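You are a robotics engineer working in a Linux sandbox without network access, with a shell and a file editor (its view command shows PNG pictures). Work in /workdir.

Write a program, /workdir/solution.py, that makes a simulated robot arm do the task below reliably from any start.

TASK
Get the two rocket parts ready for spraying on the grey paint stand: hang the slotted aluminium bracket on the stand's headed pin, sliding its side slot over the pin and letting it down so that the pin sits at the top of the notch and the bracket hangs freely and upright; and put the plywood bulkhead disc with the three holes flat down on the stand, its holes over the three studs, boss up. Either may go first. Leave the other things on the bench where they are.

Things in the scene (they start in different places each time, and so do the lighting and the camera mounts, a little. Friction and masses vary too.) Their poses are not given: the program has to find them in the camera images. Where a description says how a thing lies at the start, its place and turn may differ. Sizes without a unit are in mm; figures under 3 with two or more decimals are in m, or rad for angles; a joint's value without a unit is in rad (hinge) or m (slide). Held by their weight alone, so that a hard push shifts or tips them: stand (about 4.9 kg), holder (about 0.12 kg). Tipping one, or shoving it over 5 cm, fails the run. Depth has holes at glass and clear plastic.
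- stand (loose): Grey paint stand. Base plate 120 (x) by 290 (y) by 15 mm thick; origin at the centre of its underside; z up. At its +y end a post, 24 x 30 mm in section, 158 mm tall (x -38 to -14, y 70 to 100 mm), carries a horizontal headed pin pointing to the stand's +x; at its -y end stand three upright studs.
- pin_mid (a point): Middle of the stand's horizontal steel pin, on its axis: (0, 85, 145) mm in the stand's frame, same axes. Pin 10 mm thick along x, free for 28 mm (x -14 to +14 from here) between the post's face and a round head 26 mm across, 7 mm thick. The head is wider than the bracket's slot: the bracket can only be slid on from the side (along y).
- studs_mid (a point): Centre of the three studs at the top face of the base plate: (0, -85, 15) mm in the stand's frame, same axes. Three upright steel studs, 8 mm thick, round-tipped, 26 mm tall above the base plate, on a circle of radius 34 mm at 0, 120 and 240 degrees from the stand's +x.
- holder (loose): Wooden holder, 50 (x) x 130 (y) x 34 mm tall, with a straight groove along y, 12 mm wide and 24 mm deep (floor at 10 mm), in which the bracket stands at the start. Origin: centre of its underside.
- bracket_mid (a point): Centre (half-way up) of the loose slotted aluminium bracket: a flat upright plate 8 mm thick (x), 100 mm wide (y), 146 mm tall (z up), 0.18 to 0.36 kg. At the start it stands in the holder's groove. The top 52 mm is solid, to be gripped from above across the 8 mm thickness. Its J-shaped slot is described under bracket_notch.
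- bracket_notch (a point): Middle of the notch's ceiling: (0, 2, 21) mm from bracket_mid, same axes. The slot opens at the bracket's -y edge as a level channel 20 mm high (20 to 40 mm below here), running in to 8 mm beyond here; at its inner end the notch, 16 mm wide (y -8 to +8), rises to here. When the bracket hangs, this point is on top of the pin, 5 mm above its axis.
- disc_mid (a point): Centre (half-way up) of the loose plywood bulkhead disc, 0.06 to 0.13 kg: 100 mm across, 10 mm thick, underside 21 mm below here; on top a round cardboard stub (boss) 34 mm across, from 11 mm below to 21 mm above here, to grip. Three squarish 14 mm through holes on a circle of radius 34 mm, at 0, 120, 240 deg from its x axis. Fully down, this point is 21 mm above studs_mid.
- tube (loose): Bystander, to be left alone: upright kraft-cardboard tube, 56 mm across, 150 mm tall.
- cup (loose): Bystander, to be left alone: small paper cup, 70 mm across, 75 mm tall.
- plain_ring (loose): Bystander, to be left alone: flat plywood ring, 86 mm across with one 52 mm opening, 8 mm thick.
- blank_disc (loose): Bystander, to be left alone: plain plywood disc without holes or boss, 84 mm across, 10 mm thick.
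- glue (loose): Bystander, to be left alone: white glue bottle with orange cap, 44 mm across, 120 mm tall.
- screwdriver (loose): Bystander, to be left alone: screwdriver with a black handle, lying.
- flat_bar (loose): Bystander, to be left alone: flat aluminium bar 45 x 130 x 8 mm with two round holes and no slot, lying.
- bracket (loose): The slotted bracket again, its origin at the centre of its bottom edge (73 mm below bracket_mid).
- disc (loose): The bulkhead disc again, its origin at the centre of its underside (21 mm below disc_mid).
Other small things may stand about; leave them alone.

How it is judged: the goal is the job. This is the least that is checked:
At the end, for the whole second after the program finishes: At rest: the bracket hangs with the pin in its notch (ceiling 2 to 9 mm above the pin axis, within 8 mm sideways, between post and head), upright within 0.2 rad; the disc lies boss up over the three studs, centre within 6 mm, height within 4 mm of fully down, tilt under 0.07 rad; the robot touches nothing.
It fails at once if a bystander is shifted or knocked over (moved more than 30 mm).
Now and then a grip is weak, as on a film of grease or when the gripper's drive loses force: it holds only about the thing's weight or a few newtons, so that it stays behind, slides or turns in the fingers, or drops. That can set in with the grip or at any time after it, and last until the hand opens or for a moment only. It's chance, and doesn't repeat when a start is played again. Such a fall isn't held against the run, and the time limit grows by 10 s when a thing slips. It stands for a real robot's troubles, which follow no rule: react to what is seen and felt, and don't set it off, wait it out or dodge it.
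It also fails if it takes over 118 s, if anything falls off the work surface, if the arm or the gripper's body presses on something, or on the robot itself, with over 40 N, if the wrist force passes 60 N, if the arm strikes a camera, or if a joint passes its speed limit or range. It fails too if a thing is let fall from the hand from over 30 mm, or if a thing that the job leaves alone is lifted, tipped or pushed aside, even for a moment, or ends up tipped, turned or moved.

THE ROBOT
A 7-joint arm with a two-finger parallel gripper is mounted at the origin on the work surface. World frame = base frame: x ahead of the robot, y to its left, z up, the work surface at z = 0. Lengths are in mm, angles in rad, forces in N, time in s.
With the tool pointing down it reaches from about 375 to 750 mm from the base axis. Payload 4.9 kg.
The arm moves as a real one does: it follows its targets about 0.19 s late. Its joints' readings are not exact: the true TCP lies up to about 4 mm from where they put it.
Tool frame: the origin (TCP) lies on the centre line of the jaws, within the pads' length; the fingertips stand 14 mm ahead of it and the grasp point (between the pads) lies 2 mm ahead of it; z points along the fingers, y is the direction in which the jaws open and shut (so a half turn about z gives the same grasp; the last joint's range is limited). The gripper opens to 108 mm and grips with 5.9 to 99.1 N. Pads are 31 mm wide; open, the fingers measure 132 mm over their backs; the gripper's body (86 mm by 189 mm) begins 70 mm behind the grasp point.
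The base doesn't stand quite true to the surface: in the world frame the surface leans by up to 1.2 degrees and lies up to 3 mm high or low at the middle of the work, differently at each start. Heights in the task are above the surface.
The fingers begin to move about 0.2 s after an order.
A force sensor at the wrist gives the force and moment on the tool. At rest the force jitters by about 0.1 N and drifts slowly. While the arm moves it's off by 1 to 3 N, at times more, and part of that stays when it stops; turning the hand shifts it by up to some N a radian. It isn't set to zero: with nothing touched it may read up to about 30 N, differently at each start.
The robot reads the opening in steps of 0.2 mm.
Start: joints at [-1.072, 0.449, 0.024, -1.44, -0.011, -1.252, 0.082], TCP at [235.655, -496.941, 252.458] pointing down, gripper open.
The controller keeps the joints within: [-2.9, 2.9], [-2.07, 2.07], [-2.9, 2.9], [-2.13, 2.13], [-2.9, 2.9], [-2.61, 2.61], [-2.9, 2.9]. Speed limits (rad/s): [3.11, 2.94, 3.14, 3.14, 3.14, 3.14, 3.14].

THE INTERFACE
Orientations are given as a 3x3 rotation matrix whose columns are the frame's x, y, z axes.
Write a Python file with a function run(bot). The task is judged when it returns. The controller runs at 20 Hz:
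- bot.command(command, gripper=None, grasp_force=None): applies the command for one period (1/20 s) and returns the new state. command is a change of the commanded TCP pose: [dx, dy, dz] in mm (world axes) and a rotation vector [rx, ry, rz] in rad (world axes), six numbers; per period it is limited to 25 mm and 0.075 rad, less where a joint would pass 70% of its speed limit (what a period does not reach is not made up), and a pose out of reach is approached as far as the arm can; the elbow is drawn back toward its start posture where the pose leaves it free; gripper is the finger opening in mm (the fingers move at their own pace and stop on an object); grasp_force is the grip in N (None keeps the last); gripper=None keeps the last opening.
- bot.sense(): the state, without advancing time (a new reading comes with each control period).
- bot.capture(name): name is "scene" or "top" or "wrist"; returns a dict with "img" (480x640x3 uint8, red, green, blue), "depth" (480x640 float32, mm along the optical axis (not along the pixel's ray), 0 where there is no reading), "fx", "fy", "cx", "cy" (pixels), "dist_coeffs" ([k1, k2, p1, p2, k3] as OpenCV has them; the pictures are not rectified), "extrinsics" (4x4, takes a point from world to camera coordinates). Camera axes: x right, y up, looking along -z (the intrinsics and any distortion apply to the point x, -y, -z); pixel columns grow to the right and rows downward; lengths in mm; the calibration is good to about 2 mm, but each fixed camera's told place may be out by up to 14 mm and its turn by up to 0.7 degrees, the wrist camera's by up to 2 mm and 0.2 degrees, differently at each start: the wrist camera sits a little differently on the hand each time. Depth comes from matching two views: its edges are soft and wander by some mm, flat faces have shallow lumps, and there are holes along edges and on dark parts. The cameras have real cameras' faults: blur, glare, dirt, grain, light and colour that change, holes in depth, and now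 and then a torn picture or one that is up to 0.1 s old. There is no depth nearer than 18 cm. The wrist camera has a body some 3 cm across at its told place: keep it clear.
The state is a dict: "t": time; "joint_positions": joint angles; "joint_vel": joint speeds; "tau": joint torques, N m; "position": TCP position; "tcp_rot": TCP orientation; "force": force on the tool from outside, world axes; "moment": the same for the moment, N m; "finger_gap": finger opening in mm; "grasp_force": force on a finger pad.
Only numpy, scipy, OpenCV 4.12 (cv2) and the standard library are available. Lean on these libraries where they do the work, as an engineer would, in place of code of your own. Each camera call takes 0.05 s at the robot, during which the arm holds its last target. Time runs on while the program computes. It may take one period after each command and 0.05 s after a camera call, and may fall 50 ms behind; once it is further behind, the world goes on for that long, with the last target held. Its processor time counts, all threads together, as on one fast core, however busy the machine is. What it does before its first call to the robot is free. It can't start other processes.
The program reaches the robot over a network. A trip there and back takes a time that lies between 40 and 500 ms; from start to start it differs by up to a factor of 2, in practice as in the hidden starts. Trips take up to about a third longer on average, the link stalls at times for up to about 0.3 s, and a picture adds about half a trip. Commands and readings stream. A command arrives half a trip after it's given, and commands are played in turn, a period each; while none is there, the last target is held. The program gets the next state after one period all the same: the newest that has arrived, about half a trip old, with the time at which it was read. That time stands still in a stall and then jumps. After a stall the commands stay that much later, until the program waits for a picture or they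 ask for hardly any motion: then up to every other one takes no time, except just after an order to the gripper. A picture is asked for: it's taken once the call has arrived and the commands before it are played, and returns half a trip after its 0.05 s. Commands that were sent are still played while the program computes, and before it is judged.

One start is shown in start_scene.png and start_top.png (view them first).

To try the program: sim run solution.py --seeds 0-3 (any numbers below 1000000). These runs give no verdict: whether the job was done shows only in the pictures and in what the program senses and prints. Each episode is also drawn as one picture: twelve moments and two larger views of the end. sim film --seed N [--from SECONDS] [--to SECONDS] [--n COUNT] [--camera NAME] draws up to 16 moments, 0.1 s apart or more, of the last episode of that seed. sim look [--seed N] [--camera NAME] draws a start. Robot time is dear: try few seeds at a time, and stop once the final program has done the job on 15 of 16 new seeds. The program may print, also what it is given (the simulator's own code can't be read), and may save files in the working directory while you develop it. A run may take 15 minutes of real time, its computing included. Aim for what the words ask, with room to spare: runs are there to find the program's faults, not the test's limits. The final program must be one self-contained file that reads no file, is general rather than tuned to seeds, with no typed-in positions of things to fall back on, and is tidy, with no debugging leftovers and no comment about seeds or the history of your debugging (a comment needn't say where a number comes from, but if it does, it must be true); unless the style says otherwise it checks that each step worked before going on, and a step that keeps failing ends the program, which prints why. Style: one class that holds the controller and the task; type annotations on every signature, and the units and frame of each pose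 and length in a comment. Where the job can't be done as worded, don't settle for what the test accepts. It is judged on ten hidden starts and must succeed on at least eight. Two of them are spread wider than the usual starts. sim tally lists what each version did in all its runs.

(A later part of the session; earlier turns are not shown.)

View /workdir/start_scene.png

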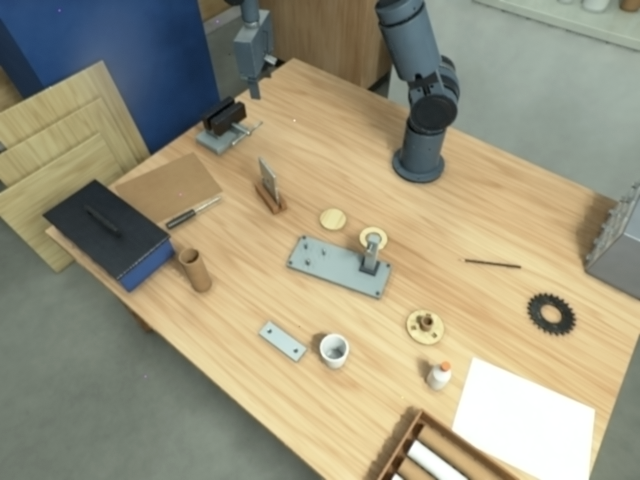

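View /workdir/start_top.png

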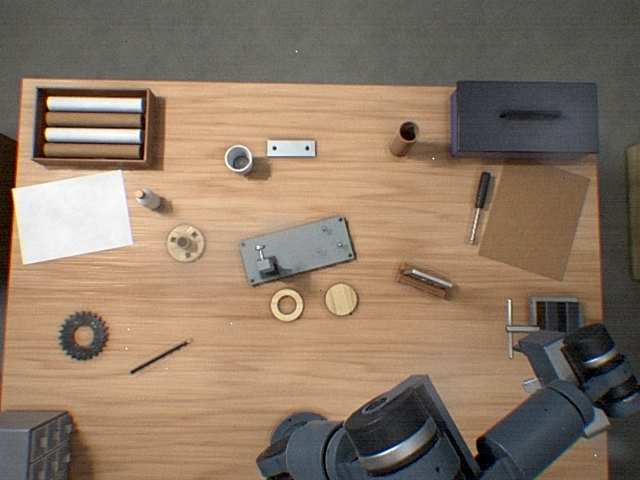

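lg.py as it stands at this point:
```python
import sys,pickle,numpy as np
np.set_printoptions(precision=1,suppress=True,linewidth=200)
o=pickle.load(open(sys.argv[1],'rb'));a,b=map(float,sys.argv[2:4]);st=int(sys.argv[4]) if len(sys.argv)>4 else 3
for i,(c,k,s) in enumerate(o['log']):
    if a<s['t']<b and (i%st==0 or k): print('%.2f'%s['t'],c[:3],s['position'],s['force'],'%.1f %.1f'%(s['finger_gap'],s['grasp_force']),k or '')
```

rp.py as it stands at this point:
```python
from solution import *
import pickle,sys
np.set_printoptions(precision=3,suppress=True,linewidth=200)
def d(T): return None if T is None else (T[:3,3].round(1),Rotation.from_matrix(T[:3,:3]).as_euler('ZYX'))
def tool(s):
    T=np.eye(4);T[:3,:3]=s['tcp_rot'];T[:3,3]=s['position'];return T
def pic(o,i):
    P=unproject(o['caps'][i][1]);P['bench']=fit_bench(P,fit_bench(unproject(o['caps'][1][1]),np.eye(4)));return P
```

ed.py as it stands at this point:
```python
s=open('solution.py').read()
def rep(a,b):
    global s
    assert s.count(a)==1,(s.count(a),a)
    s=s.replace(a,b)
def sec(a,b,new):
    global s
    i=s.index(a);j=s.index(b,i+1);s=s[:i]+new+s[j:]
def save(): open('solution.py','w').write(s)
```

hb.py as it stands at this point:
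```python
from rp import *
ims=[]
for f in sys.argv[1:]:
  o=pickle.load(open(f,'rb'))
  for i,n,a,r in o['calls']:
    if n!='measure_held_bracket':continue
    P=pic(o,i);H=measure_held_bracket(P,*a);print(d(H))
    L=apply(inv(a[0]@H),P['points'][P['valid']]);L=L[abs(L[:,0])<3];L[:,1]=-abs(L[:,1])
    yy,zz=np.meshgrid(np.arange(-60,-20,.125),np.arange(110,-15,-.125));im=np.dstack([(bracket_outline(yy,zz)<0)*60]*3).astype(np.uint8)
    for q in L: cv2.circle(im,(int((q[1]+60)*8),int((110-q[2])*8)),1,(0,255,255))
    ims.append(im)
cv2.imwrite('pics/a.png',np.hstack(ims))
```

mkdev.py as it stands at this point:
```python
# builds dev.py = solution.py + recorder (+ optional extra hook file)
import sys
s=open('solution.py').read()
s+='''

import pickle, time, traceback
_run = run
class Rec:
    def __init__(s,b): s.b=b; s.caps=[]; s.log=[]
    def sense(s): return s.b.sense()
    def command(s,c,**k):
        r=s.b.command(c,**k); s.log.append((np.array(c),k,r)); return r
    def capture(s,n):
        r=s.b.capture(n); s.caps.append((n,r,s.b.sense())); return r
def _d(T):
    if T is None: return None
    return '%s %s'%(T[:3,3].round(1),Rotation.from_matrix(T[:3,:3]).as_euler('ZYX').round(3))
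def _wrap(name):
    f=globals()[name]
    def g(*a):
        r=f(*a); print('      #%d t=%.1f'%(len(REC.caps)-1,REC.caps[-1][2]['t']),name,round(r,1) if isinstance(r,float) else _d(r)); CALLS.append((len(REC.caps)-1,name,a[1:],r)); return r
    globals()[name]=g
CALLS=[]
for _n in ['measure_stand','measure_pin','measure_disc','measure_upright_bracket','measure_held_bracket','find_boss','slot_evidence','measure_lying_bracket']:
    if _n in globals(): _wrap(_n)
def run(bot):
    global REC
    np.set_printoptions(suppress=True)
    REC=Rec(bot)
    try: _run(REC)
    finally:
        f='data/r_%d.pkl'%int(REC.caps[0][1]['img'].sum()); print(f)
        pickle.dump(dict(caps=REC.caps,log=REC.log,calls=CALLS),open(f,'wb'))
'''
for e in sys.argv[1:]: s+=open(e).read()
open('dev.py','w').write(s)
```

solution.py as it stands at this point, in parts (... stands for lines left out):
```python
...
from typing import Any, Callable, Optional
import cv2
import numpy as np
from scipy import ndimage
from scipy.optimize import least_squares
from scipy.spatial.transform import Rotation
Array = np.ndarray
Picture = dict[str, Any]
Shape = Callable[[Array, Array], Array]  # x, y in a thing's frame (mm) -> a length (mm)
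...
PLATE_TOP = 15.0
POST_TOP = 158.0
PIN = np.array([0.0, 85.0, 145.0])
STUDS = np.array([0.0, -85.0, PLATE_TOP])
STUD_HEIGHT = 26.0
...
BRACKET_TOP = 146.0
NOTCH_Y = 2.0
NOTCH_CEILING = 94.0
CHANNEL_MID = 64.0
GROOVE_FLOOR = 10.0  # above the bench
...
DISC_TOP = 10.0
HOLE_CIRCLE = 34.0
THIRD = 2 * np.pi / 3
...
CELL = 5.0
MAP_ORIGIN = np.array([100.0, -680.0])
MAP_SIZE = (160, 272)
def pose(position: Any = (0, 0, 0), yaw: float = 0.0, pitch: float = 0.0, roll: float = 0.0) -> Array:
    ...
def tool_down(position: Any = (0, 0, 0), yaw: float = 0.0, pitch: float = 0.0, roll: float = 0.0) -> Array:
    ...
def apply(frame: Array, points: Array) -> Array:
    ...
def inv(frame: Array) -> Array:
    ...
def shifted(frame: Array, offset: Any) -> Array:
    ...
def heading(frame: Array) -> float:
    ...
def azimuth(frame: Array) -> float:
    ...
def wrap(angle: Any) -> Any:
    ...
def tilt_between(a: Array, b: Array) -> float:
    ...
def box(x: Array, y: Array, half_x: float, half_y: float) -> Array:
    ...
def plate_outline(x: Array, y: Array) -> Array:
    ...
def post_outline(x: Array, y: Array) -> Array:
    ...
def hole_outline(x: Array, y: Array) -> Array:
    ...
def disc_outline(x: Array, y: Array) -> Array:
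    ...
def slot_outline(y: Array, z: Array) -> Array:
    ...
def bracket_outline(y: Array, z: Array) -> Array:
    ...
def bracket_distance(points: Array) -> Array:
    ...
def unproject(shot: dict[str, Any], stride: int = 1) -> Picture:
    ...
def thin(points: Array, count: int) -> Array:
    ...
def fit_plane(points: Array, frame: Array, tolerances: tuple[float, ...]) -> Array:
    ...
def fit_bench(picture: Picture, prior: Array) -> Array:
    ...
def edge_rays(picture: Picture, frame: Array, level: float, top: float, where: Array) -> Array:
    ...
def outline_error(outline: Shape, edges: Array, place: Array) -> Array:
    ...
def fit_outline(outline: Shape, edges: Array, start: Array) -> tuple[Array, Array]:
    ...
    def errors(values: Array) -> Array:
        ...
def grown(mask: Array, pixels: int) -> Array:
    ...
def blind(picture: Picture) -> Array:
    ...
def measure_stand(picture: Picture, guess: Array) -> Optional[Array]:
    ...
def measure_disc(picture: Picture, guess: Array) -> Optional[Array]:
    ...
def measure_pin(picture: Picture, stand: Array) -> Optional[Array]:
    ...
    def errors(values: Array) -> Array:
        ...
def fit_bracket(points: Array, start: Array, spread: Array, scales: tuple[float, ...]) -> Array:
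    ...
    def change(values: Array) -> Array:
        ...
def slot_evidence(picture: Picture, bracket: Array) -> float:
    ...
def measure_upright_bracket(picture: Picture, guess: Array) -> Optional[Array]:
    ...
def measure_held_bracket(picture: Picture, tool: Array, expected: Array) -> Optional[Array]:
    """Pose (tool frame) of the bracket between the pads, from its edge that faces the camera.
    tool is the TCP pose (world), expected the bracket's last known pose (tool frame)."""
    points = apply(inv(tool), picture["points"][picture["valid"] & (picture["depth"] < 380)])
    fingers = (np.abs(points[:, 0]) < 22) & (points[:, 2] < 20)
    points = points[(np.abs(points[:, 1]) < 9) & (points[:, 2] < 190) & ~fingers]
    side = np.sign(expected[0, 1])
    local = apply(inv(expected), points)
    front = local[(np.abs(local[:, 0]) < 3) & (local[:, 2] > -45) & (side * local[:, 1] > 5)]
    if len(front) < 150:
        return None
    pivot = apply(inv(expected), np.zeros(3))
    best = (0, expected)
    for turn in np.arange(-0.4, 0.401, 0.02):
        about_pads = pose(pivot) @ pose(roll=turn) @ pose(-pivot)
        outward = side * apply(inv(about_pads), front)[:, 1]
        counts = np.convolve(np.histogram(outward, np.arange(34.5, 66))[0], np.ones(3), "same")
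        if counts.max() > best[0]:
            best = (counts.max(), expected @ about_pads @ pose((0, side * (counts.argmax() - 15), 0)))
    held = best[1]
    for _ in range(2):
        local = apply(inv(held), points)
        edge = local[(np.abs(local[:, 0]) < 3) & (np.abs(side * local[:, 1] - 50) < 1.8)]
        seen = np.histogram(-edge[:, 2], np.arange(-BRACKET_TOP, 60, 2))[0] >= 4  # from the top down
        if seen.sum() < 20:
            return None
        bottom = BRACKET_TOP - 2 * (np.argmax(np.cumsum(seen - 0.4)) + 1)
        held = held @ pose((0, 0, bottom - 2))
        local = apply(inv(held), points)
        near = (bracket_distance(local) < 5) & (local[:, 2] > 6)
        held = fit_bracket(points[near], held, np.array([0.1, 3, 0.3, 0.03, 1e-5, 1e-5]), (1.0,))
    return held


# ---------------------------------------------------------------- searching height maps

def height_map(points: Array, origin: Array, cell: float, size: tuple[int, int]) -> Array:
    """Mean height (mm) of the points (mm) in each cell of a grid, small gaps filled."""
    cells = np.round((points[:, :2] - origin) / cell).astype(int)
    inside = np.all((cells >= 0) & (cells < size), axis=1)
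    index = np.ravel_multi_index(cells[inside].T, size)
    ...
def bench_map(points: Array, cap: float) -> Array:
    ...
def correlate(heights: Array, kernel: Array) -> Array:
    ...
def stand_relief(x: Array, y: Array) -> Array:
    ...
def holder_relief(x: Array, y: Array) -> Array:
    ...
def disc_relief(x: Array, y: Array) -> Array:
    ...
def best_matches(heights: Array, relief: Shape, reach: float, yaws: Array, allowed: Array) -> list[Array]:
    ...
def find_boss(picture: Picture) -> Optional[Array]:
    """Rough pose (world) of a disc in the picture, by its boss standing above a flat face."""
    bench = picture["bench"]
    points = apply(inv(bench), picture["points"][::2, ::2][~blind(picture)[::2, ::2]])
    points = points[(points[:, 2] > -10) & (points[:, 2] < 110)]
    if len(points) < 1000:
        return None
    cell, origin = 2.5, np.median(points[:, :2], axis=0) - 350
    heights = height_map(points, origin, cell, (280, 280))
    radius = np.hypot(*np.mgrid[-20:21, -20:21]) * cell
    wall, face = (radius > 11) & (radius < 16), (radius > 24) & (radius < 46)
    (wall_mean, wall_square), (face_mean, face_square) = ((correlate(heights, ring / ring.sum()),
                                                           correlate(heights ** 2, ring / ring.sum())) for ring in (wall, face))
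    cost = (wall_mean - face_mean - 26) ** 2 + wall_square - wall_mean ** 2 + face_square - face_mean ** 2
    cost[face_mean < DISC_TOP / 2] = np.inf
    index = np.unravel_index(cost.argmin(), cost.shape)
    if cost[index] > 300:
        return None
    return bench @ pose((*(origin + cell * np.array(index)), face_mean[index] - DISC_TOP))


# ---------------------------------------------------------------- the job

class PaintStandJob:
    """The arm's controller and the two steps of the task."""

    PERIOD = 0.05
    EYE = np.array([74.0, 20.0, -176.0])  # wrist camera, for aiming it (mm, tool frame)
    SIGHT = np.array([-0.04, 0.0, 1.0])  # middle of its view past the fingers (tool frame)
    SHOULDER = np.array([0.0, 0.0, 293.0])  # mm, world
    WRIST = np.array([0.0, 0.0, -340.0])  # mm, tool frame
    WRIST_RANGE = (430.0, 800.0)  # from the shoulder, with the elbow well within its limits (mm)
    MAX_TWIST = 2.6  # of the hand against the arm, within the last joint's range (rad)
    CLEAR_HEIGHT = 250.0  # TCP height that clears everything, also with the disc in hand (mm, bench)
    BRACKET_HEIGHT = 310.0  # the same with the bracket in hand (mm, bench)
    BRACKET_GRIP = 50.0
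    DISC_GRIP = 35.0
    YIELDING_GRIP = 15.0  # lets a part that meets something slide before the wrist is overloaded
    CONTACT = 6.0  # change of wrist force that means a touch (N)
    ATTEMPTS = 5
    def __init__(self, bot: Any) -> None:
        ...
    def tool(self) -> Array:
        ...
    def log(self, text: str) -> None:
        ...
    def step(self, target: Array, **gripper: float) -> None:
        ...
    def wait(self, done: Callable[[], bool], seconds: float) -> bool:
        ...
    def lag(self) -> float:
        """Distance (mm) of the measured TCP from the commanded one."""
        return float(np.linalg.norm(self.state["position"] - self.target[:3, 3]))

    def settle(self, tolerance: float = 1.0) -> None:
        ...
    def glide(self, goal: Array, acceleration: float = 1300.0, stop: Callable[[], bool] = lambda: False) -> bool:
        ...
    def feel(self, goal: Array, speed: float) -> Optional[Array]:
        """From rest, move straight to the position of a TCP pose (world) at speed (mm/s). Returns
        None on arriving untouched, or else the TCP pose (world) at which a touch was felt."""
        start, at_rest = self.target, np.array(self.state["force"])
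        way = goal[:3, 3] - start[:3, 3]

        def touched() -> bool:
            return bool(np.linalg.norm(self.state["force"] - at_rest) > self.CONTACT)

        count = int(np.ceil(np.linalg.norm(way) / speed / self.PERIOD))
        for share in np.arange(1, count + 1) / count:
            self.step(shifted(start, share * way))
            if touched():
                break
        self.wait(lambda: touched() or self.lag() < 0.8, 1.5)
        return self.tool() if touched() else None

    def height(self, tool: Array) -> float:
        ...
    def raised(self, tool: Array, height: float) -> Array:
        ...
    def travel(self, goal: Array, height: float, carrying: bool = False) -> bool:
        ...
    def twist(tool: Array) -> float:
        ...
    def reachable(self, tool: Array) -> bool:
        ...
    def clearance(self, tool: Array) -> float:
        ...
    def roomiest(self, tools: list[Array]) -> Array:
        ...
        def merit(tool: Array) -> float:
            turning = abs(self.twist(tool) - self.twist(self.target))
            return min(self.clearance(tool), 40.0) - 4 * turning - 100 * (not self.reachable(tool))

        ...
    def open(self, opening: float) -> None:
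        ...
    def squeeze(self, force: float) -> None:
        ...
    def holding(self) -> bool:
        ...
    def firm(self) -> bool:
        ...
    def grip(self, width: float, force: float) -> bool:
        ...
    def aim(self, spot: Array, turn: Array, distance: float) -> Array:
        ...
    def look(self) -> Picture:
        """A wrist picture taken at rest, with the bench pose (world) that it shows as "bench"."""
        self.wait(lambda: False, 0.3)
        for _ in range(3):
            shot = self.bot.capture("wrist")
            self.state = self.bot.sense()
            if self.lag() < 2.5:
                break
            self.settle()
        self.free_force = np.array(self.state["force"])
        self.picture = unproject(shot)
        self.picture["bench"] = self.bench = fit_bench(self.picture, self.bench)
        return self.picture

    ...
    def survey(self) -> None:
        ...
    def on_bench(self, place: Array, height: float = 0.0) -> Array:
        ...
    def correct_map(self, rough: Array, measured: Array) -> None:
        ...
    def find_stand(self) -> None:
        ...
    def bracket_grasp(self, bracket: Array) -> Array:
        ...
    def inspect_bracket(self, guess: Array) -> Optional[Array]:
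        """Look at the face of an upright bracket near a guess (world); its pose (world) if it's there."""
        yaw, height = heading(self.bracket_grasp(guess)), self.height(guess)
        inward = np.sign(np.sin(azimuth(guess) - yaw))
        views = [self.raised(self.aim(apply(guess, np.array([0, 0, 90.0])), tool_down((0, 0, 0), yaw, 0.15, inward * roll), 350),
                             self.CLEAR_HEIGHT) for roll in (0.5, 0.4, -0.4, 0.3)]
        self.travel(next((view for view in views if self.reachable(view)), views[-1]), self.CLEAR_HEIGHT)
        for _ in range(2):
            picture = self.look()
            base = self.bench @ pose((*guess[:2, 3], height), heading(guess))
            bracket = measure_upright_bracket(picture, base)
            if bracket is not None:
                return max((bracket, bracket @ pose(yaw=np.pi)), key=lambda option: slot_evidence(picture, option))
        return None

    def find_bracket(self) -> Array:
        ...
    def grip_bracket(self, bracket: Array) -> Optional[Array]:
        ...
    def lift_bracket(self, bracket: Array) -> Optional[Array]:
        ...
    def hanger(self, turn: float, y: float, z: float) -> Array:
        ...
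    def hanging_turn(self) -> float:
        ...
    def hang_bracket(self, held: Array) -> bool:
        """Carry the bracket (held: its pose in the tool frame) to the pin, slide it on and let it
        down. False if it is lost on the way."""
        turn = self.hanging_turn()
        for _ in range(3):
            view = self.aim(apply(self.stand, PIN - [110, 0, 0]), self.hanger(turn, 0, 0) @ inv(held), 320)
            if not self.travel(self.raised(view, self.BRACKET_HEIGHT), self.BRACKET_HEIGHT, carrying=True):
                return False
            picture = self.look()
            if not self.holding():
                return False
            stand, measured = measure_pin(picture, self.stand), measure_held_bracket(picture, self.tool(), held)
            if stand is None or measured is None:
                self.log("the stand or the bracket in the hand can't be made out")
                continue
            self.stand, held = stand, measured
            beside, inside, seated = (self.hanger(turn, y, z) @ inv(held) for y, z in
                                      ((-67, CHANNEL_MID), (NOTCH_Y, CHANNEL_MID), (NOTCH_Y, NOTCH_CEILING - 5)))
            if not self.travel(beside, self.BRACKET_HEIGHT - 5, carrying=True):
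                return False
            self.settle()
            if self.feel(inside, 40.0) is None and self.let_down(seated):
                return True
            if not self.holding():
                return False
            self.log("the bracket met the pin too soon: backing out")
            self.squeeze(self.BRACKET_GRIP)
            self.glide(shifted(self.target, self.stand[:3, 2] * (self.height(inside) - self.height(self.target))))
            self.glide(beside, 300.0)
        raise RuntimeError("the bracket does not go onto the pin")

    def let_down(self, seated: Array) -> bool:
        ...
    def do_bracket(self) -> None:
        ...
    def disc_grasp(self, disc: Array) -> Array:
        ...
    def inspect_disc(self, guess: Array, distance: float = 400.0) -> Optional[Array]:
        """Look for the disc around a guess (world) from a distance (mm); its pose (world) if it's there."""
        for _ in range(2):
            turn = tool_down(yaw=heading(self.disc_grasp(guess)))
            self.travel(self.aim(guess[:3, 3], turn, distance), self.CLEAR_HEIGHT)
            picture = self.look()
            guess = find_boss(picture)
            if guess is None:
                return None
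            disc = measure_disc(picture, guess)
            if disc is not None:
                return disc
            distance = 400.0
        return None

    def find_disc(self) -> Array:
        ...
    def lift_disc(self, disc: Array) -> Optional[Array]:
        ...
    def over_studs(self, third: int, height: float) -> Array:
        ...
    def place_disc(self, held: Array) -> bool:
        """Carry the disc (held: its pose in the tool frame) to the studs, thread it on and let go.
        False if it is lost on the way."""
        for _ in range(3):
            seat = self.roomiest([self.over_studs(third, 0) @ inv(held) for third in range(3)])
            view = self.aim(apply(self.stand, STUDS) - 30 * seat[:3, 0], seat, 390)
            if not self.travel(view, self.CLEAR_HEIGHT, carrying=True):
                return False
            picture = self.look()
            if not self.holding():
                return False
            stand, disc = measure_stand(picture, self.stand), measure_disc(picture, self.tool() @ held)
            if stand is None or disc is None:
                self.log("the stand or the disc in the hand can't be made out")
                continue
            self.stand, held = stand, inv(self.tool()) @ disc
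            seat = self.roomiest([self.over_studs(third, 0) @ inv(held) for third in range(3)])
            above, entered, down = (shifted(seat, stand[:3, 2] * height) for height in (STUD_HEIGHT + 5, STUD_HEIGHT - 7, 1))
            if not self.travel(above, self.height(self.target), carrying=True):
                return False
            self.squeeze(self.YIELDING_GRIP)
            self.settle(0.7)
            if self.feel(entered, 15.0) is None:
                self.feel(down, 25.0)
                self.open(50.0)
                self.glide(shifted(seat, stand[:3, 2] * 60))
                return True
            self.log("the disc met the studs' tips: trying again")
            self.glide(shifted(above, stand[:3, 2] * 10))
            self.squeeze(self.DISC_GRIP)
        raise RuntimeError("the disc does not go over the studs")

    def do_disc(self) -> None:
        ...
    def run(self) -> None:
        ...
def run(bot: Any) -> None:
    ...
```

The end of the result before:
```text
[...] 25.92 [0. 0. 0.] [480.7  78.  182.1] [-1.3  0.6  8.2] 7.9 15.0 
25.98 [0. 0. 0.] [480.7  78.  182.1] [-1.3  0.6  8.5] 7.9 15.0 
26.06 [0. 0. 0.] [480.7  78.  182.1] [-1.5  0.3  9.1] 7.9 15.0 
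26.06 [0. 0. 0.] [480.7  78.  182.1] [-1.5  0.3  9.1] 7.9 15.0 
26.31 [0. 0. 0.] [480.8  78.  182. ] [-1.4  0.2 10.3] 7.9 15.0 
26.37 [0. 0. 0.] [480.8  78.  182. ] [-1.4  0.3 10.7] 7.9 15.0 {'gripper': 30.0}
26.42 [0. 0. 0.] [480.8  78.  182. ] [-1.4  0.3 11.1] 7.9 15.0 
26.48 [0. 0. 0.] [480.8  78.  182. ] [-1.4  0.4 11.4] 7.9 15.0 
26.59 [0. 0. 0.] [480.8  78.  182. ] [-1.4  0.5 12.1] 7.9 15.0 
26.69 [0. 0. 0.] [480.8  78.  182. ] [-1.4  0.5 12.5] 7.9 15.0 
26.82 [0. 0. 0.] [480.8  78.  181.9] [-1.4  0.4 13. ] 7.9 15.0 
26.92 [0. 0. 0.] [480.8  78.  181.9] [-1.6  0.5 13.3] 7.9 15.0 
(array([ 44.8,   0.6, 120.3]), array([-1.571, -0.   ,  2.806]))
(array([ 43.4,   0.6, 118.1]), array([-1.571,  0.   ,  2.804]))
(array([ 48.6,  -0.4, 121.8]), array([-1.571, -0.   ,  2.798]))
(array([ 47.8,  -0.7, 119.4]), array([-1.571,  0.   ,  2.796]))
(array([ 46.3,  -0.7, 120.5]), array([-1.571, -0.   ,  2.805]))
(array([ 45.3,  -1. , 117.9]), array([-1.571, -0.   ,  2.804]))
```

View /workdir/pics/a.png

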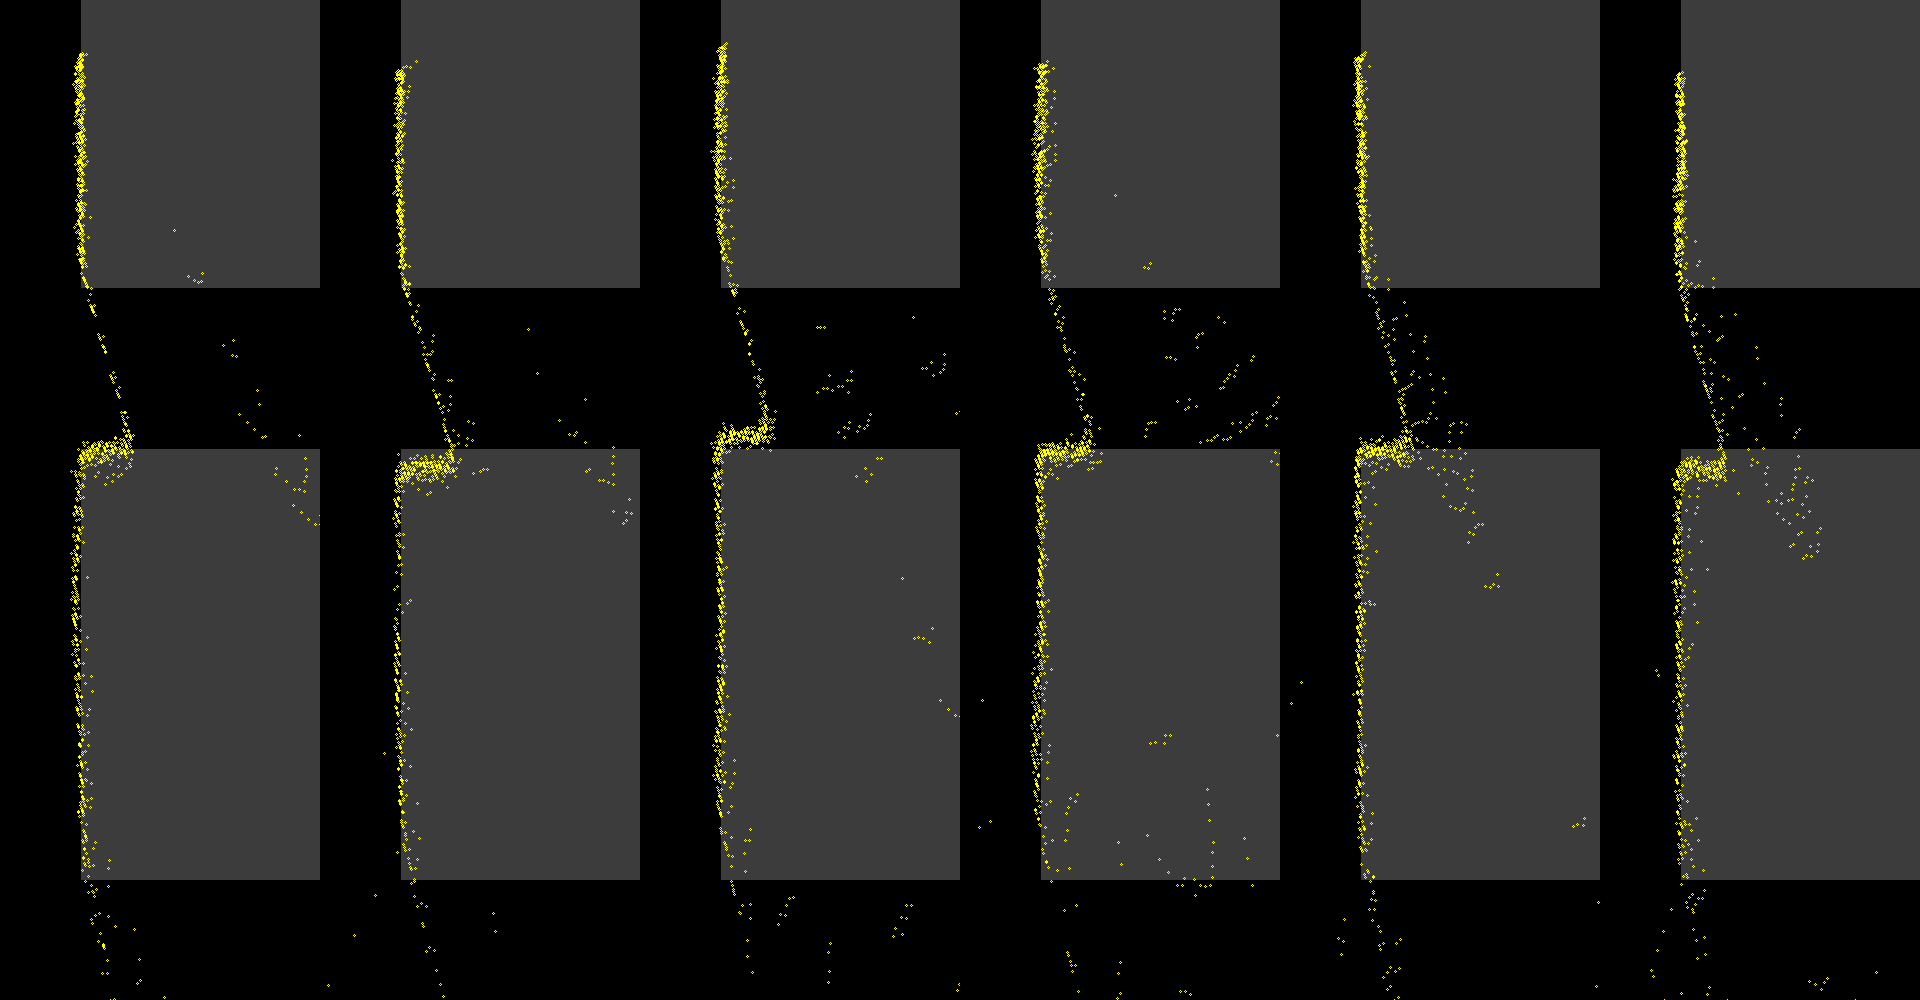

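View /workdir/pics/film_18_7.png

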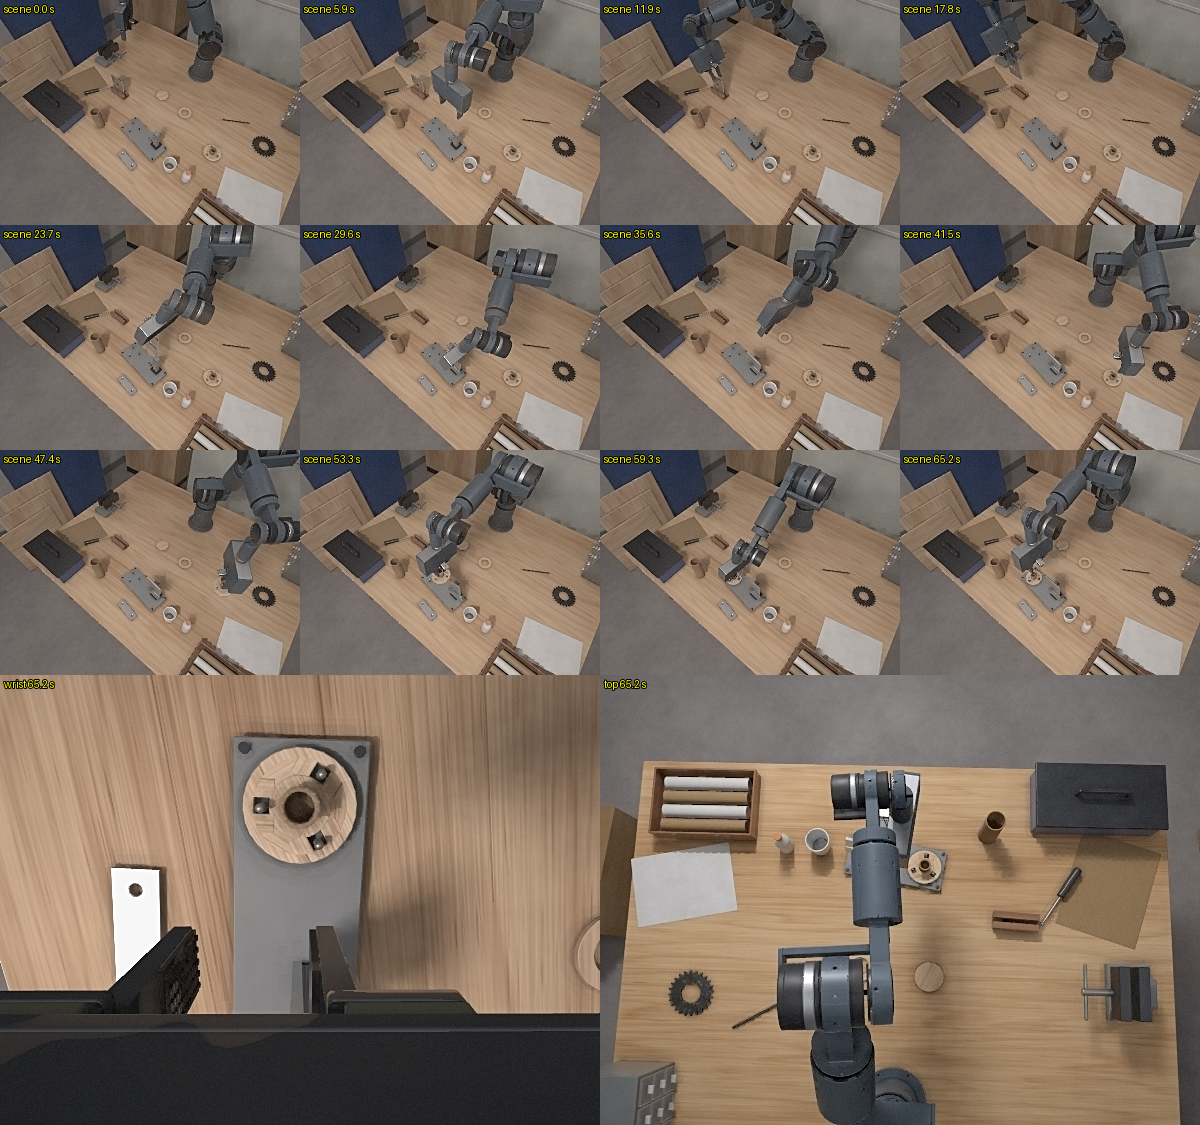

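```bash
cd /workdir; python3 lg.py data/r_114310525.pkl 45.5 52 3; python3 -c "
from rp import *
for f in ['85693562','99980046','114310525']:
  o=pickle.load(open(f'data/r_{f}.pkl','rb'))
  for n,c,s in o['caps'][2:]: print(s['t'],round(PaintStandJob.twist(tool(s)),2),s['joint_positions'])
  s=max((s for _,_,s in o['log']),key=lambda s:abs(s['joint_positions'][6]));print('max',s['t'],PaintStandJob.twist(tool(s)),s['joint_positions'])
print(d(inv(tool(o['caps'][8][2]))@[r for i,n,a,r in o['calls'] if i==8 and n=='measure_disc'][0]))
"
```

```text
45.59 [0. 0. 0.] [511.  -92.4  90.7] [2.6 0.1 6.6] 33.2 15.0 
45.72 [0. 0. 0.] [511.4 -92.5  90. ] [2.4 0.1 6.5] 33.2 15.0 
45.86 [0. 0. 0.] [511.  -92.4  89.3] [ 2.1 -0.4  6.8] 33.2 15.0 
46.05 [0. 0. 0.] [510.6 -92.4  88.7] [ 2.4 -0.2  6.8] 33.2 15.0 
46.17 [0. 0. 0.] [510.8 -92.4  88.7] [ 2.5 -0.3  6.7] 33.2 15.0 
46.34 [0. 0. 0.] [511.  -92.4  88.7] [ 2.4 -0.2  6.6] 33.2 15.0 
46.49 [0. 0. 0.] [511.1 -92.4  88.7] [ 2.4 -0.1  6.4] 33.2 15.0 
46.62 [0. 0. 0.] [511.1 -92.4  88.7] [ 2.3 -0.1  6.6] 33.2 15.0 
46.77 [0. 0. 0.] [511.1 -92.4  88.7] [ 2.5 -0.1  6.7] 33.2 15.0 
46.92 [0. 0. 0.] [511.  -92.4  88.7] [ 2.4 -0.   6.6] 33.2 15.0 
47.08 [-0.  -0.  -0.7] [511.  -92.4  88.7] [ 2.4 -0.1  6.6] 33.2 15.0 
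47.11 [-0.  -0.  -0.7] [511.  -92.4  88.7] [ 2.4 -0.   6.6] 33.2 15.0 
47.40 [-0.  -0.  -0.7] [511.  -92.4  88.7] [2.4 0.  6.6] 32.7 15.0 
47.51 [-0.  -0.  -0.7] [511.  -92.4  88.7] [ 2.4 -0.1  6.7] 32.5 15.0 
47.63 [-0.  -0.  -0.7] [511.  -92.4  88.7] [ 2.5 -0.   6.5] 32.5 15.0 
47.83 [-0.  -0.  -0.7] [511.  -92.4  87.8] [2.4 0.1 6.8] 32.5 15.0 
47.96 [0. 0. 0.] [511.4 -92.5  86.3] [2.6 0.4 6.8] 32.5 15.0 
48.13 [0. 0. 0.] [511.1 -92.4  83.5] [ 2.  -0.2  6.8] 32.5 15.0 
48.27 [0. 0. 0.] [511.  -92.4  81.3] [ 2.3 -0.4  6.8] 32.5 15.0 
48.42 [0. 0. 0.] [510.9 -92.4  79.2] [2.3 0.  6.9] 32.5 15.0 
48.57 [0. 0. 0.] [510.8 -92.4  77.3] [ 2.3 -0.1  6.6] 32.5 15.0 
48.74 [0. 0. 0.] [510.7 -92.4  76.8] [ 2.3 -0.3  6.6] 32.5 15.0 
48.89 [0. 0. 0.] [510.6 -92.4  76.7] [ 2.  -0.4  6.5] 32.5 15.0 
49.03 [0. 0. 0.] [510.4 -92.4  76.5] [ 2.3 -0.4  6.8] 32.5 15.0 
49.19 [0. 0. 0.] [510.6 -92.4  76.6] [ 2.2 -0.3  6.5] 32.5 15.0 
49.33 [0. 0. 0.] [510.7 -92.4  76.6] [ 2.1 -0.2  6.7] 32.5 15.0 
49.48 [-0.  -0.  -1.2] [510.8 -92.4  76.7] [ 2.3 -0.1  6.6] 32.5 15.0 
49.63 [-0.  -0.  -1.2] [510.9 -92.4  76.7] [ 2.2 -0.1  6.6] 32.5 15.0 
49.77 [-0.  -0.  -1.2] [510.9 -92.5  76.7] [ 2.3 -0.1  6.7] 32.5 15.0 
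49.95 [-0.  -0.  -1.2] [511.  -92.5  76.7] [ 2.1 -0.1  6.6] 32.5 15.0 
50.01 [-0.  -0.  -1.2] [510.9 -92.4  76.6] [ 2.4 -0.1  6.6] 32.5 15.0 
50.23 [0. 0. 0.] [511.3 -92.5  73.2] [ 1.9 -0.2  6.9] 32.5 15.0 
50.38 [0. 0. 0.] [510.8 -92.5  69.5] [ 2.2 -0.   7.2] 32.5 15.0 
50.52 [0. 0. 0.] [510.7 -92.5  66.1] [ 2.5 -0.1  6.3] 32.5 15.0 
50.70 [0. 0. 0.] [511.  -92.6  63.6] [-2.6  3.1 35.2] 32.7 15.0 {'gripper': 50.0}
50.84 [0. 0. 0.] [511.8 -93.   61.9] [-0.3  1.6 36.2] 32.8 15.0 
50.93 [0. 0. 0.] [512.  -93.1  61.4] [-1.2  1.8 40.4] 32.8 15.0 
51.05 [0. 0. 0.] [512.1 -93.1  61.2] [-0.9  1.5 38.7] 33.0 15.0 
51.27 [0. 0. 0.] [512.1 -93.1  60.9] [ 1.9 -0.2  6.1] 33.9 0.0 
51.42 [0. 0. 0.] [510.6 -92.5  58.6] [ 2.3 -0.1  7.6] 47.9 0.0 
51.50 [0.1 0.  5. ] [510.5 -92.4  58.4] [ 2.4 -0.3  7.5] 49.6 0.0 
51.67 [ 0.1  0.  10. ] [510.4 -92.4  58.5] [ 2.2 -0.1  7.5] 49.9 0.0 
51.90 [0.1 0.  5. ] [510.3 -92.4  58.5] [ 2.4 -0.1  7.6] 49.9 0.0 
51.99 [0.  0.  0.3] [510.3 -92.4  58.6] [ 2.2 -0.2  7.4] 49.9 0.0 
6.5583 -0.32 [ 0.079  0.549  0.283 -1.174 -0.148 -1.438  0.483]
10.325 -2.41 [ 1.12   0.463 -0.408 -1.641 -0.259 -0.695  2.788]
15.9667 -2.23 [ 0.29   0.564  0.148 -1.431  0.261 -0.971  2.03 ]
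19.2667 -1.99 [ 0.065  0.456  0.167 -1.277  0.271 -1.311  1.854]
30.35 -2.06 [ 0.521  0.304 -0.079 -1.651 -0.205 -0.701  2.317]
34.5083 -2.16 [-0.504  0.688 -0.038 -1.146  0.024 -1.308  2.202]
48.9333 1.68 [-0.304  0.599  0.346 -1.272 -0.18  -1.309 -1.486]
60.2083 1.0 [ 0.004  0.572 -0.013 -1.294  0.008 -1.275 -0.939]
max 11.0333 -2.4135226722901395 [ 1.12   0.464 -0.409 -1.641 -0.259 -0.695  2.788]
6.0667 0.0 [-0.241  0.574  0.296 -1.099 -0.16  -1.489  0.165]
10.2 -2.59 [ 0.831  0.64  -0.304 -1.248 -0.147 -0.979  2.806]
15.95 -2.49 [ 0.245  0.646  0.135 -1.291  0.166 -0.956  2.384]
19.7917 -1.62 [-0.294  0.531  0.254 -1.146  0.22  -1.501  1.551]
31.175 -1.7 [-0.009  0.245  0.058 -1.673  0.089 -0.712  1.677]
34.4667 -1.78 [-0.508  0.709  0.019 -1.072 -0.013 -1.361  1.851]
45.3333 -0.52 [-0.302  0.622  0.298 -1.209 -0.17  -1.354  0.699]
57.6417 0.92 [-0.415  0.636  0.27  -1.161 -0.162 -1.365 -0.751]
max 10.6917 -2.5884380124058155 [ 0.831  0.64  -0.304 -1.248 -0.147 -0.979  2.806]
5.6167 0.17 [-0.122  0.161  0.241 -1.728 -0.04  -1.257 -0.031]
9.5333 -2.37 [ 1.007  0.401 -0.312 -1.718 -0.34  -0.661  2.808]
14.625 -2.14 [ 0.223  0.565  0.168 -1.432  0.252 -1.003  1.95 ]
18.2333 -1.58 [-0.028  0.144  0.028 -1.707  0.331 -1.371  1.319]
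29.5583 -1.66 [ 0.214 -0.091  0.016 -1.982  0.151 -0.844  1.586]
32.7 -1.78 [-0.36   0.418 -0.177 -1.59   0.075 -1.137  1.789]
43.1083 -0.4 [-0.097  0.239  0.137 -1.814 -0.035 -1.099  0.524]
54.4833 -0.48 [ 0.024  0.317 -0.044 -1.687  0.018 -1.134  0.545]
max 9.8833 -2.3658795344808383 [ 1.008  0.402 -0.312 -1.718 -0.341 -0.661  2.808]
(array([-1. , -0.6, 43.6]), array([-2.742,  0.002, -3.137]))
```

```bash
cd /workdir; python3 - <<'E'
from ed import *
rep("MAX_TWIST = 2.6","MAX_TWIST = 2.5")
rep("    CLEAR_HEIGHT = 250.0  # TCP height that clears everything, also with the disc in hand (mm, bench)\n","    CLEAR_HEIGHT = 245.0  # TCP height at which the empty hand clears everything (mm, bench)\n    DISC_HEIGHT = 275.0  # the same with the disc in hand (mm, bench)\n")
rep("YIELDING_GRIP = 15.0","YIELDING_GRIP = 11.0")
rep("if not self.travel(view, self.CLEAR_HEIGHT, carrying=True):","if not self.travel(self.raised(view, self.DISC_HEIGHT), self.DISC_HEIGHT, carrying=True):")
rep("- 30 * seat[:3, 0], seat, 390)","- 30 * seat[:3, 0], seat, 430)")
rep("self.travel(self.aim(guess[:3, 3], turn, distance), self.CLEAR_HEIGHT)","self.travel(self.raised(self.aim(guess[:3, 3], turn, distance), self.CLEAR_HEIGHT), self.CLEAR_HEIGHT)")
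rep("min(self.clearance(tool), 40.0)","min(self.clearance(tool), 32.0)")
rep("self.settle(0.7)","self.settle()")
rep("self.lag() < 0.8, 1.5","self.lag() < 1.0, 1.5")
rep('''        """Distance (mm) of the measured TCP from the commanded one."""
        return float(np.linalg.norm(self.state["position"] - self.target[:3, 3]))''','''        """Distance (mm) of the measured TCP from the commanded one, a turn counting 50 mm a radian."""
        error = inv(self.target) @ self.tool()
        return max(float(np.linalg.norm(error[:3, 3])), 50 * Rotation.from_matrix(error[:3, :3]).magnitude())''')
sec("        yaw, height = heading(self.bracket_grasp","        self.travel(next((view",'''        yaw = azimuth(guess) + np.clip(self.twist(self.bracket_grasp(guess)), -1.8, 1.8)
        outward = guess[:3, 1] * np.sign(np.cos(heading(guess) - azimuth(guess)))  # axis that swings the hand's tip outward
        views, height = [], self.height(guess)
        for lean in (0.5, 0.4, -0.4, 0.3):
            turn = tool_down((0, 0, 0), yaw, 0.15)
            turn[:3, :3] = Rotation.from_rotvec(-lean * outward).as_matrix() @ turn[:3, :3]
            views.append(self.raised(self.aim(apply(guess, np.array([0, 0, 90.0])), turn, 350), self.CLEAR_HEIGHT + 15))
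''')
sec("        held = held @ pose((0, 0, bottom - 2))","# ---------------------------------------------------------------- searching",'''        held = held @ pose((0, 0, bottom - 3))
        local = apply(inv(held), points)
        near = (np.abs(local[:, 0]) < 3) & (np.abs(side * local[:, 1] - 50) < 2.5) & (local[:, 2] > 8)
        held = fit_bracket(points[near], held, np.array([1e-3, 3, 1e-3, 0.03, 1e-5, 1e-5]), (1.0,))
    x, y, z = apply(inv(held), points).T
    floor = z[(np.abs(x) < 3) & (np.abs(y + 46.5) < 2) & (np.abs(z - 54) < 9)]  # of the slot's channel
    if side < 0 and len(floor) > 25:
        return held @ pose((0, 0, np.median(floor) - 54))
    slid = apply(inv(held), expected[:3, 3])[2]  # known only to some mm from the bottom corner
    return held @ pose((0, 0, slid)) if abs(slid) < 3.5 else held


''')
save()
E
python3 hb.py data/r_85693562.pkl data/r_73110270.pkl data/r_114310525.pkl; python3 mkdev.py; sim run dev.py --seeds 9-12
```

```text
(array([ 45.1,   0. , 120.7]), array([-1.571, -0.   ,  2.803]))
(array([ 44.1,   0.6, 120.3]), array([-1.571, -0.   ,  2.804]))
(array([ 48.2,  -0. , 120.2]), array([-1.571,  0.   ,  2.796]))
(array([ 48.1,  -0.4, 120. ]), array([-1.571, -0.   ,  2.794]))
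(array([ 46.7,  -0. , 120.8]), array([-1.571, -0.   ,  2.799]))
(array([ 46.1,  -0.7, 120.1]), array([-1.571, -0.   ,  2.804]))
seed 9: ran (52.46 s, 1.17 s of it while the program computed)
  peaks (forces smoothed over 0.04 s; joint_speed as a share of its limit): {'wrist_N': 4.18, 'joint_speed': 0.54}
  printed:
          #2 t=5.9 measure_stand [630.7   7.8  -4.6] [ 0.172  0.017 -0.003]
          #2 t=5.9 measure_pin [631.3   7.5  -4.4] [ 0.172  0.017 -0.003]
          #3 t=8.7 measure_upright_bracket [575.9 403.4   2.7] [ 0.617  0.016 -0.003]
          #3 t=8.7 slot_evidence 10.4
          #3 t=8.7 slot_evidence 0.2
          #4 t=14.1 measure_held_bracket [ 46.4   0.  119.3] [-1.571 -0.     2.793]
          #5 t=17.7 measure_pin [629.5   7.7  -4.1] [ 0.172  0.017 -0.003]
          #5 t=17.7 measure_held_bracket [ 45.1   0.  118.4] [-1.571 -0.     2.803]
          #6 t=28.4 measure_upright_bracket [614.7  93.   51.2] [0.177 0.017 0.023]
          #6 t=28.4 slot_evidence 11.4
          #6 t=28.4 slot_evidence -2.1
      28.4 s  the bracket hangs: notch at [-0.8  1.   4.5] from the pin, tilt 0.026
          #7 t=31.3 find_boss [ 394.6 -275.6    0.6] [-0.     0.021 -0.006]
          #7 t=31.3 measure_disc [ 394.1 -274.8    1.7] [0.94  0.016 0.009]
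          #8 t=41.0 measure_stand [629.2   7.4  -4.6] [ 0.172  0.02  -0.004]
          #8 t=41.0 measure_disc [612.7   7.3 227.3] [ 2.249 -0.006  0.021]
          #9 t=50.8 find_boss [644.4 -75.7  10.6] [-0.     0.018 -0.008]
          #9 t=50.8 measure_disc [644.  -76.   10.7] [ 0.189  0.019 -0.002]
          #9 t=50.8 measure_stand [629.    7.3  -4.7] [ 0.172  0.019 -0.005]
      50.8 s  the disc is seated, [0.2 0.2 0. ] from the middle of the studs
    data/r_99267508.pkl
seed 10: ran (54.73 s, 1.18 s of it while the program computed)
  peaks (forces smoothed over 0.04 s; joint_speed as a share of its limit): {'wrist_N': 4.21, 'joint_speed': 0.4}
  printed:
          #2 t=6.5 measure_stand [522.5  50.4   0.8] [-0.203  0.02   0.006]
          #2 t=6.5 measure_pin [523.2  50.    0.5] [-0.203  0.02   0.006]
          #3 t=9.1 measure_upright_bracket [ 566.2 -202.5    9.2] [0.731 0.001 0.011]
          #3 t=9.1 slot_evidence 10.6
          #3 t=9.1 slot_evidence 1.3
          #4 t=14.7 measure_held_bracket [ 45.8  -0.  121.2] [-1.571  0.     2.81 ]
          #5 t=18.9 measure_pin [524.8  49.6   1.1] [-0.203  0.02   0.006]
          #5 t=18.9 measure_held_bracket [ 45.9  -0.  120.7] [-1.571  0.     2.808]
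          #6 t=30.3 measure_upright_bracket [543.7 128.4  57.5] [-0.202  0.013 -0.024]
          #6 t=30.3 slot_evidence 11.0
          #6 t=30.3 slot_evidence -2.9
      30.3 s  the bracket hangs: notch at [0.9 1.1 4.8] from the pin, tilt 0.030
          #7 t=33.0 find_boss [491.4 358.8   1.7] [0.    0.018 0.007]
          #7 t=33.0 measure_disc [490.6 358.8   2.8] [-0.405  0.023 -0.001]
          #8 t=42.4 measure_stand [524.5  49.7   0.8] [-0.208  0.019  0.004]
          #8 t=42.4 measure_disc [495.4  52.9 231.9] [-0.219  0.015  0.005]
          #9 t=53.0 find_boss [508.  -33.9  15.2] [0.    0.018 0.008]
          #9 t=53.0 measure_disc [507.2 -33.7  15.4] [-0.204  0.021  0.004]
          #9 t=53.0 measure_stand [524.2  49.6   0.8] [-0.204  0.019  0.004]
      53.0 s  the disc is seated, [ 0.  0. -0.] from the middle of the studs
    data/r_84501469.pkl
seed 11: ran (63.13 s, 1.18 s of it while the program computed)
  peaks (forces smoothed over 0.04 s; joint_speed as a share of its limit): {'wrist_N': 3.85, 'joint_speed': 0.58}
  printed:
          #2 t=6.0 measure_stand [521.  -43.   -4.4] [-0.277 -0.003 -0.007]
          #2 t=6.0 measure_pin [521.6 -43.7  -4.5] [-0.277 -0.003 -0.007]
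          #3 t=9.8 measure_upright_bracket [357.3 433.5   0.3] [-0.02  -0.007 -0.017]
          #3 t=9.8 slot_evidence 7.6
          #3 t=9.8 slot_evidence -1.3
          #4 t=16.2 measure_held_bracket [ 44.5   0.  120.6] [-1.571 -0.     2.799]
          #5 t=20.4 measure_pin [522.  -40.9  -3.9] [-0.277 -0.003 -0.007]
          #5 t=20.4 measure_held_bracket [ 43.7   0.  120. ] [-1.571 -0.     2.802]
          #6 t=32.0 measure_upright_bracket [543.7  40.2  50.4] [-0.278 -0.007 -0.   ]
          #6 t=32.0 slot_evidence 10.4
          #6 t=32.0 slot_evidence -3.4
      32.0 s  the bracket hangs: notch at [-1.5 -0.2  3.9] from the pin, tilt 0.008
          #7 t=36.2 find_boss [ 457.9 -427.1   -4.4] [ 0.    -0.003 -0.001]
          #7 t=36.2 measure_disc [ 458.3 -427.    -3.3] [-0.103 -0.002  0.003]
          #8 t=50.2 measure_stand [524.4 -43.6  -3.8] [-0.28  -0.007 -0.001]
          #8 t=50.2 measure_disc [ 461.9 -202.3  228.5] [-2.379 -0.005  0.003]
          #9 t=61.4 find_boss [ 499.5 -126.9   10.8] [ 0.    -0.005 -0.006]
          #9 t=61.4 measure_disc [ 500.7 -125.5   10.8] [-0.269 -0.008 -0.005]
          #9 t=61.4 measure_stand [523.2 -44.2  -4.4] [-0.279 -0.007 -0.004]
      61.4 s  the disc is seated, [ 0.8  0.6 -0.1] from the middle of the studs
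    data/r_73634291.pkl
seed 12: ran (59.95 s, 1.15 s of it while the program computed)
  peaks (forces smoothed over 0.04 s; joint_speed as a share of its limit): {'wrist_N': 4.54, 'joint_speed': 0.61}
  printed:
          #2 t=6.2 measure_stand [688.7 -14.9   2.9] [-0.187 -0.009 -0.004]
          #2 t=6.2 measure_pin [689.2 -16.1   2.4] [-0.187 -0.009 -0.004]
          #3 t=9.6 measure_upright_bracket [ 526.  -227.8   13.4] [-0.044 -0.012 -0.011]
          #3 t=9.6 slot_evidence 10.2
          #3 t=9.6 slot_evidence -0.8
          #4 t=14.9 measure_held_bracket [ 47.7   0.  121.3] [-1.571  0.     2.793]
          #5 t=21.4 measure_pin [686.7 -13.2   1.5] [-0.187 -0.009 -0.004]
          #5 t=21.4 measure_held_bracket [ 46.6  -0.  120.2] [-1.571  0.     2.8  ]
          #7 t=36.3 measure_upright_bracket [700.1  65.4  57.4] [2.954 0.008 0.07 ]
          #7 t=36.3 slot_evidence 10.4
          #7 t=36.3 slot_evidence -1.7
      36.3 s  the bracket hangs: notch at [-0.9 -1.3  5.1] from the pin, tilt 0.066
          #8 t=38.5 find_boss [591.9 205.9  -1.3] [-0.    -0.006 -0.01 ]
          #8 t=38.5 measure_disc [593.9 208.1  -0.2] [ 0.432 -0.002 -0.007]
          #9 t=48.1 measure_stand [687.5 -14.4   3.2] [-0.189 -0.008 -0.004]
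          #9 t=48.1 measure_disc [ 609.4 -162.1  234.6] [-0.182 -0.009 -0.009]
          #10 t=58.2 find_boss [670.2 -98.3  18.3] [-0.    -0.007 -0.006]
          #10 t=58.2 measure_disc [670.7 -97.4  18.4] [-0.202 -0.008 -0.005]
          #10 t=58.2 measure_stand [687.4 -15.2   3.2] [-0.193 -0.008 -0.004]
      58.2 s  the disc is seated, [-0.6  1.1 -0.1] from the middle of the studs
    data/r_103557157.pkl
seed 9 drawn, picture: /workdir/pics/film_22_9.png
seed 10 drawn, picture: /workdir/pics/film_22_10.png
seed 11 drawn, picture: /workdir/pics/film_22_11.png
seed 12 drawn, picture: /workdir/pics/film_22_12.png
4 run
```

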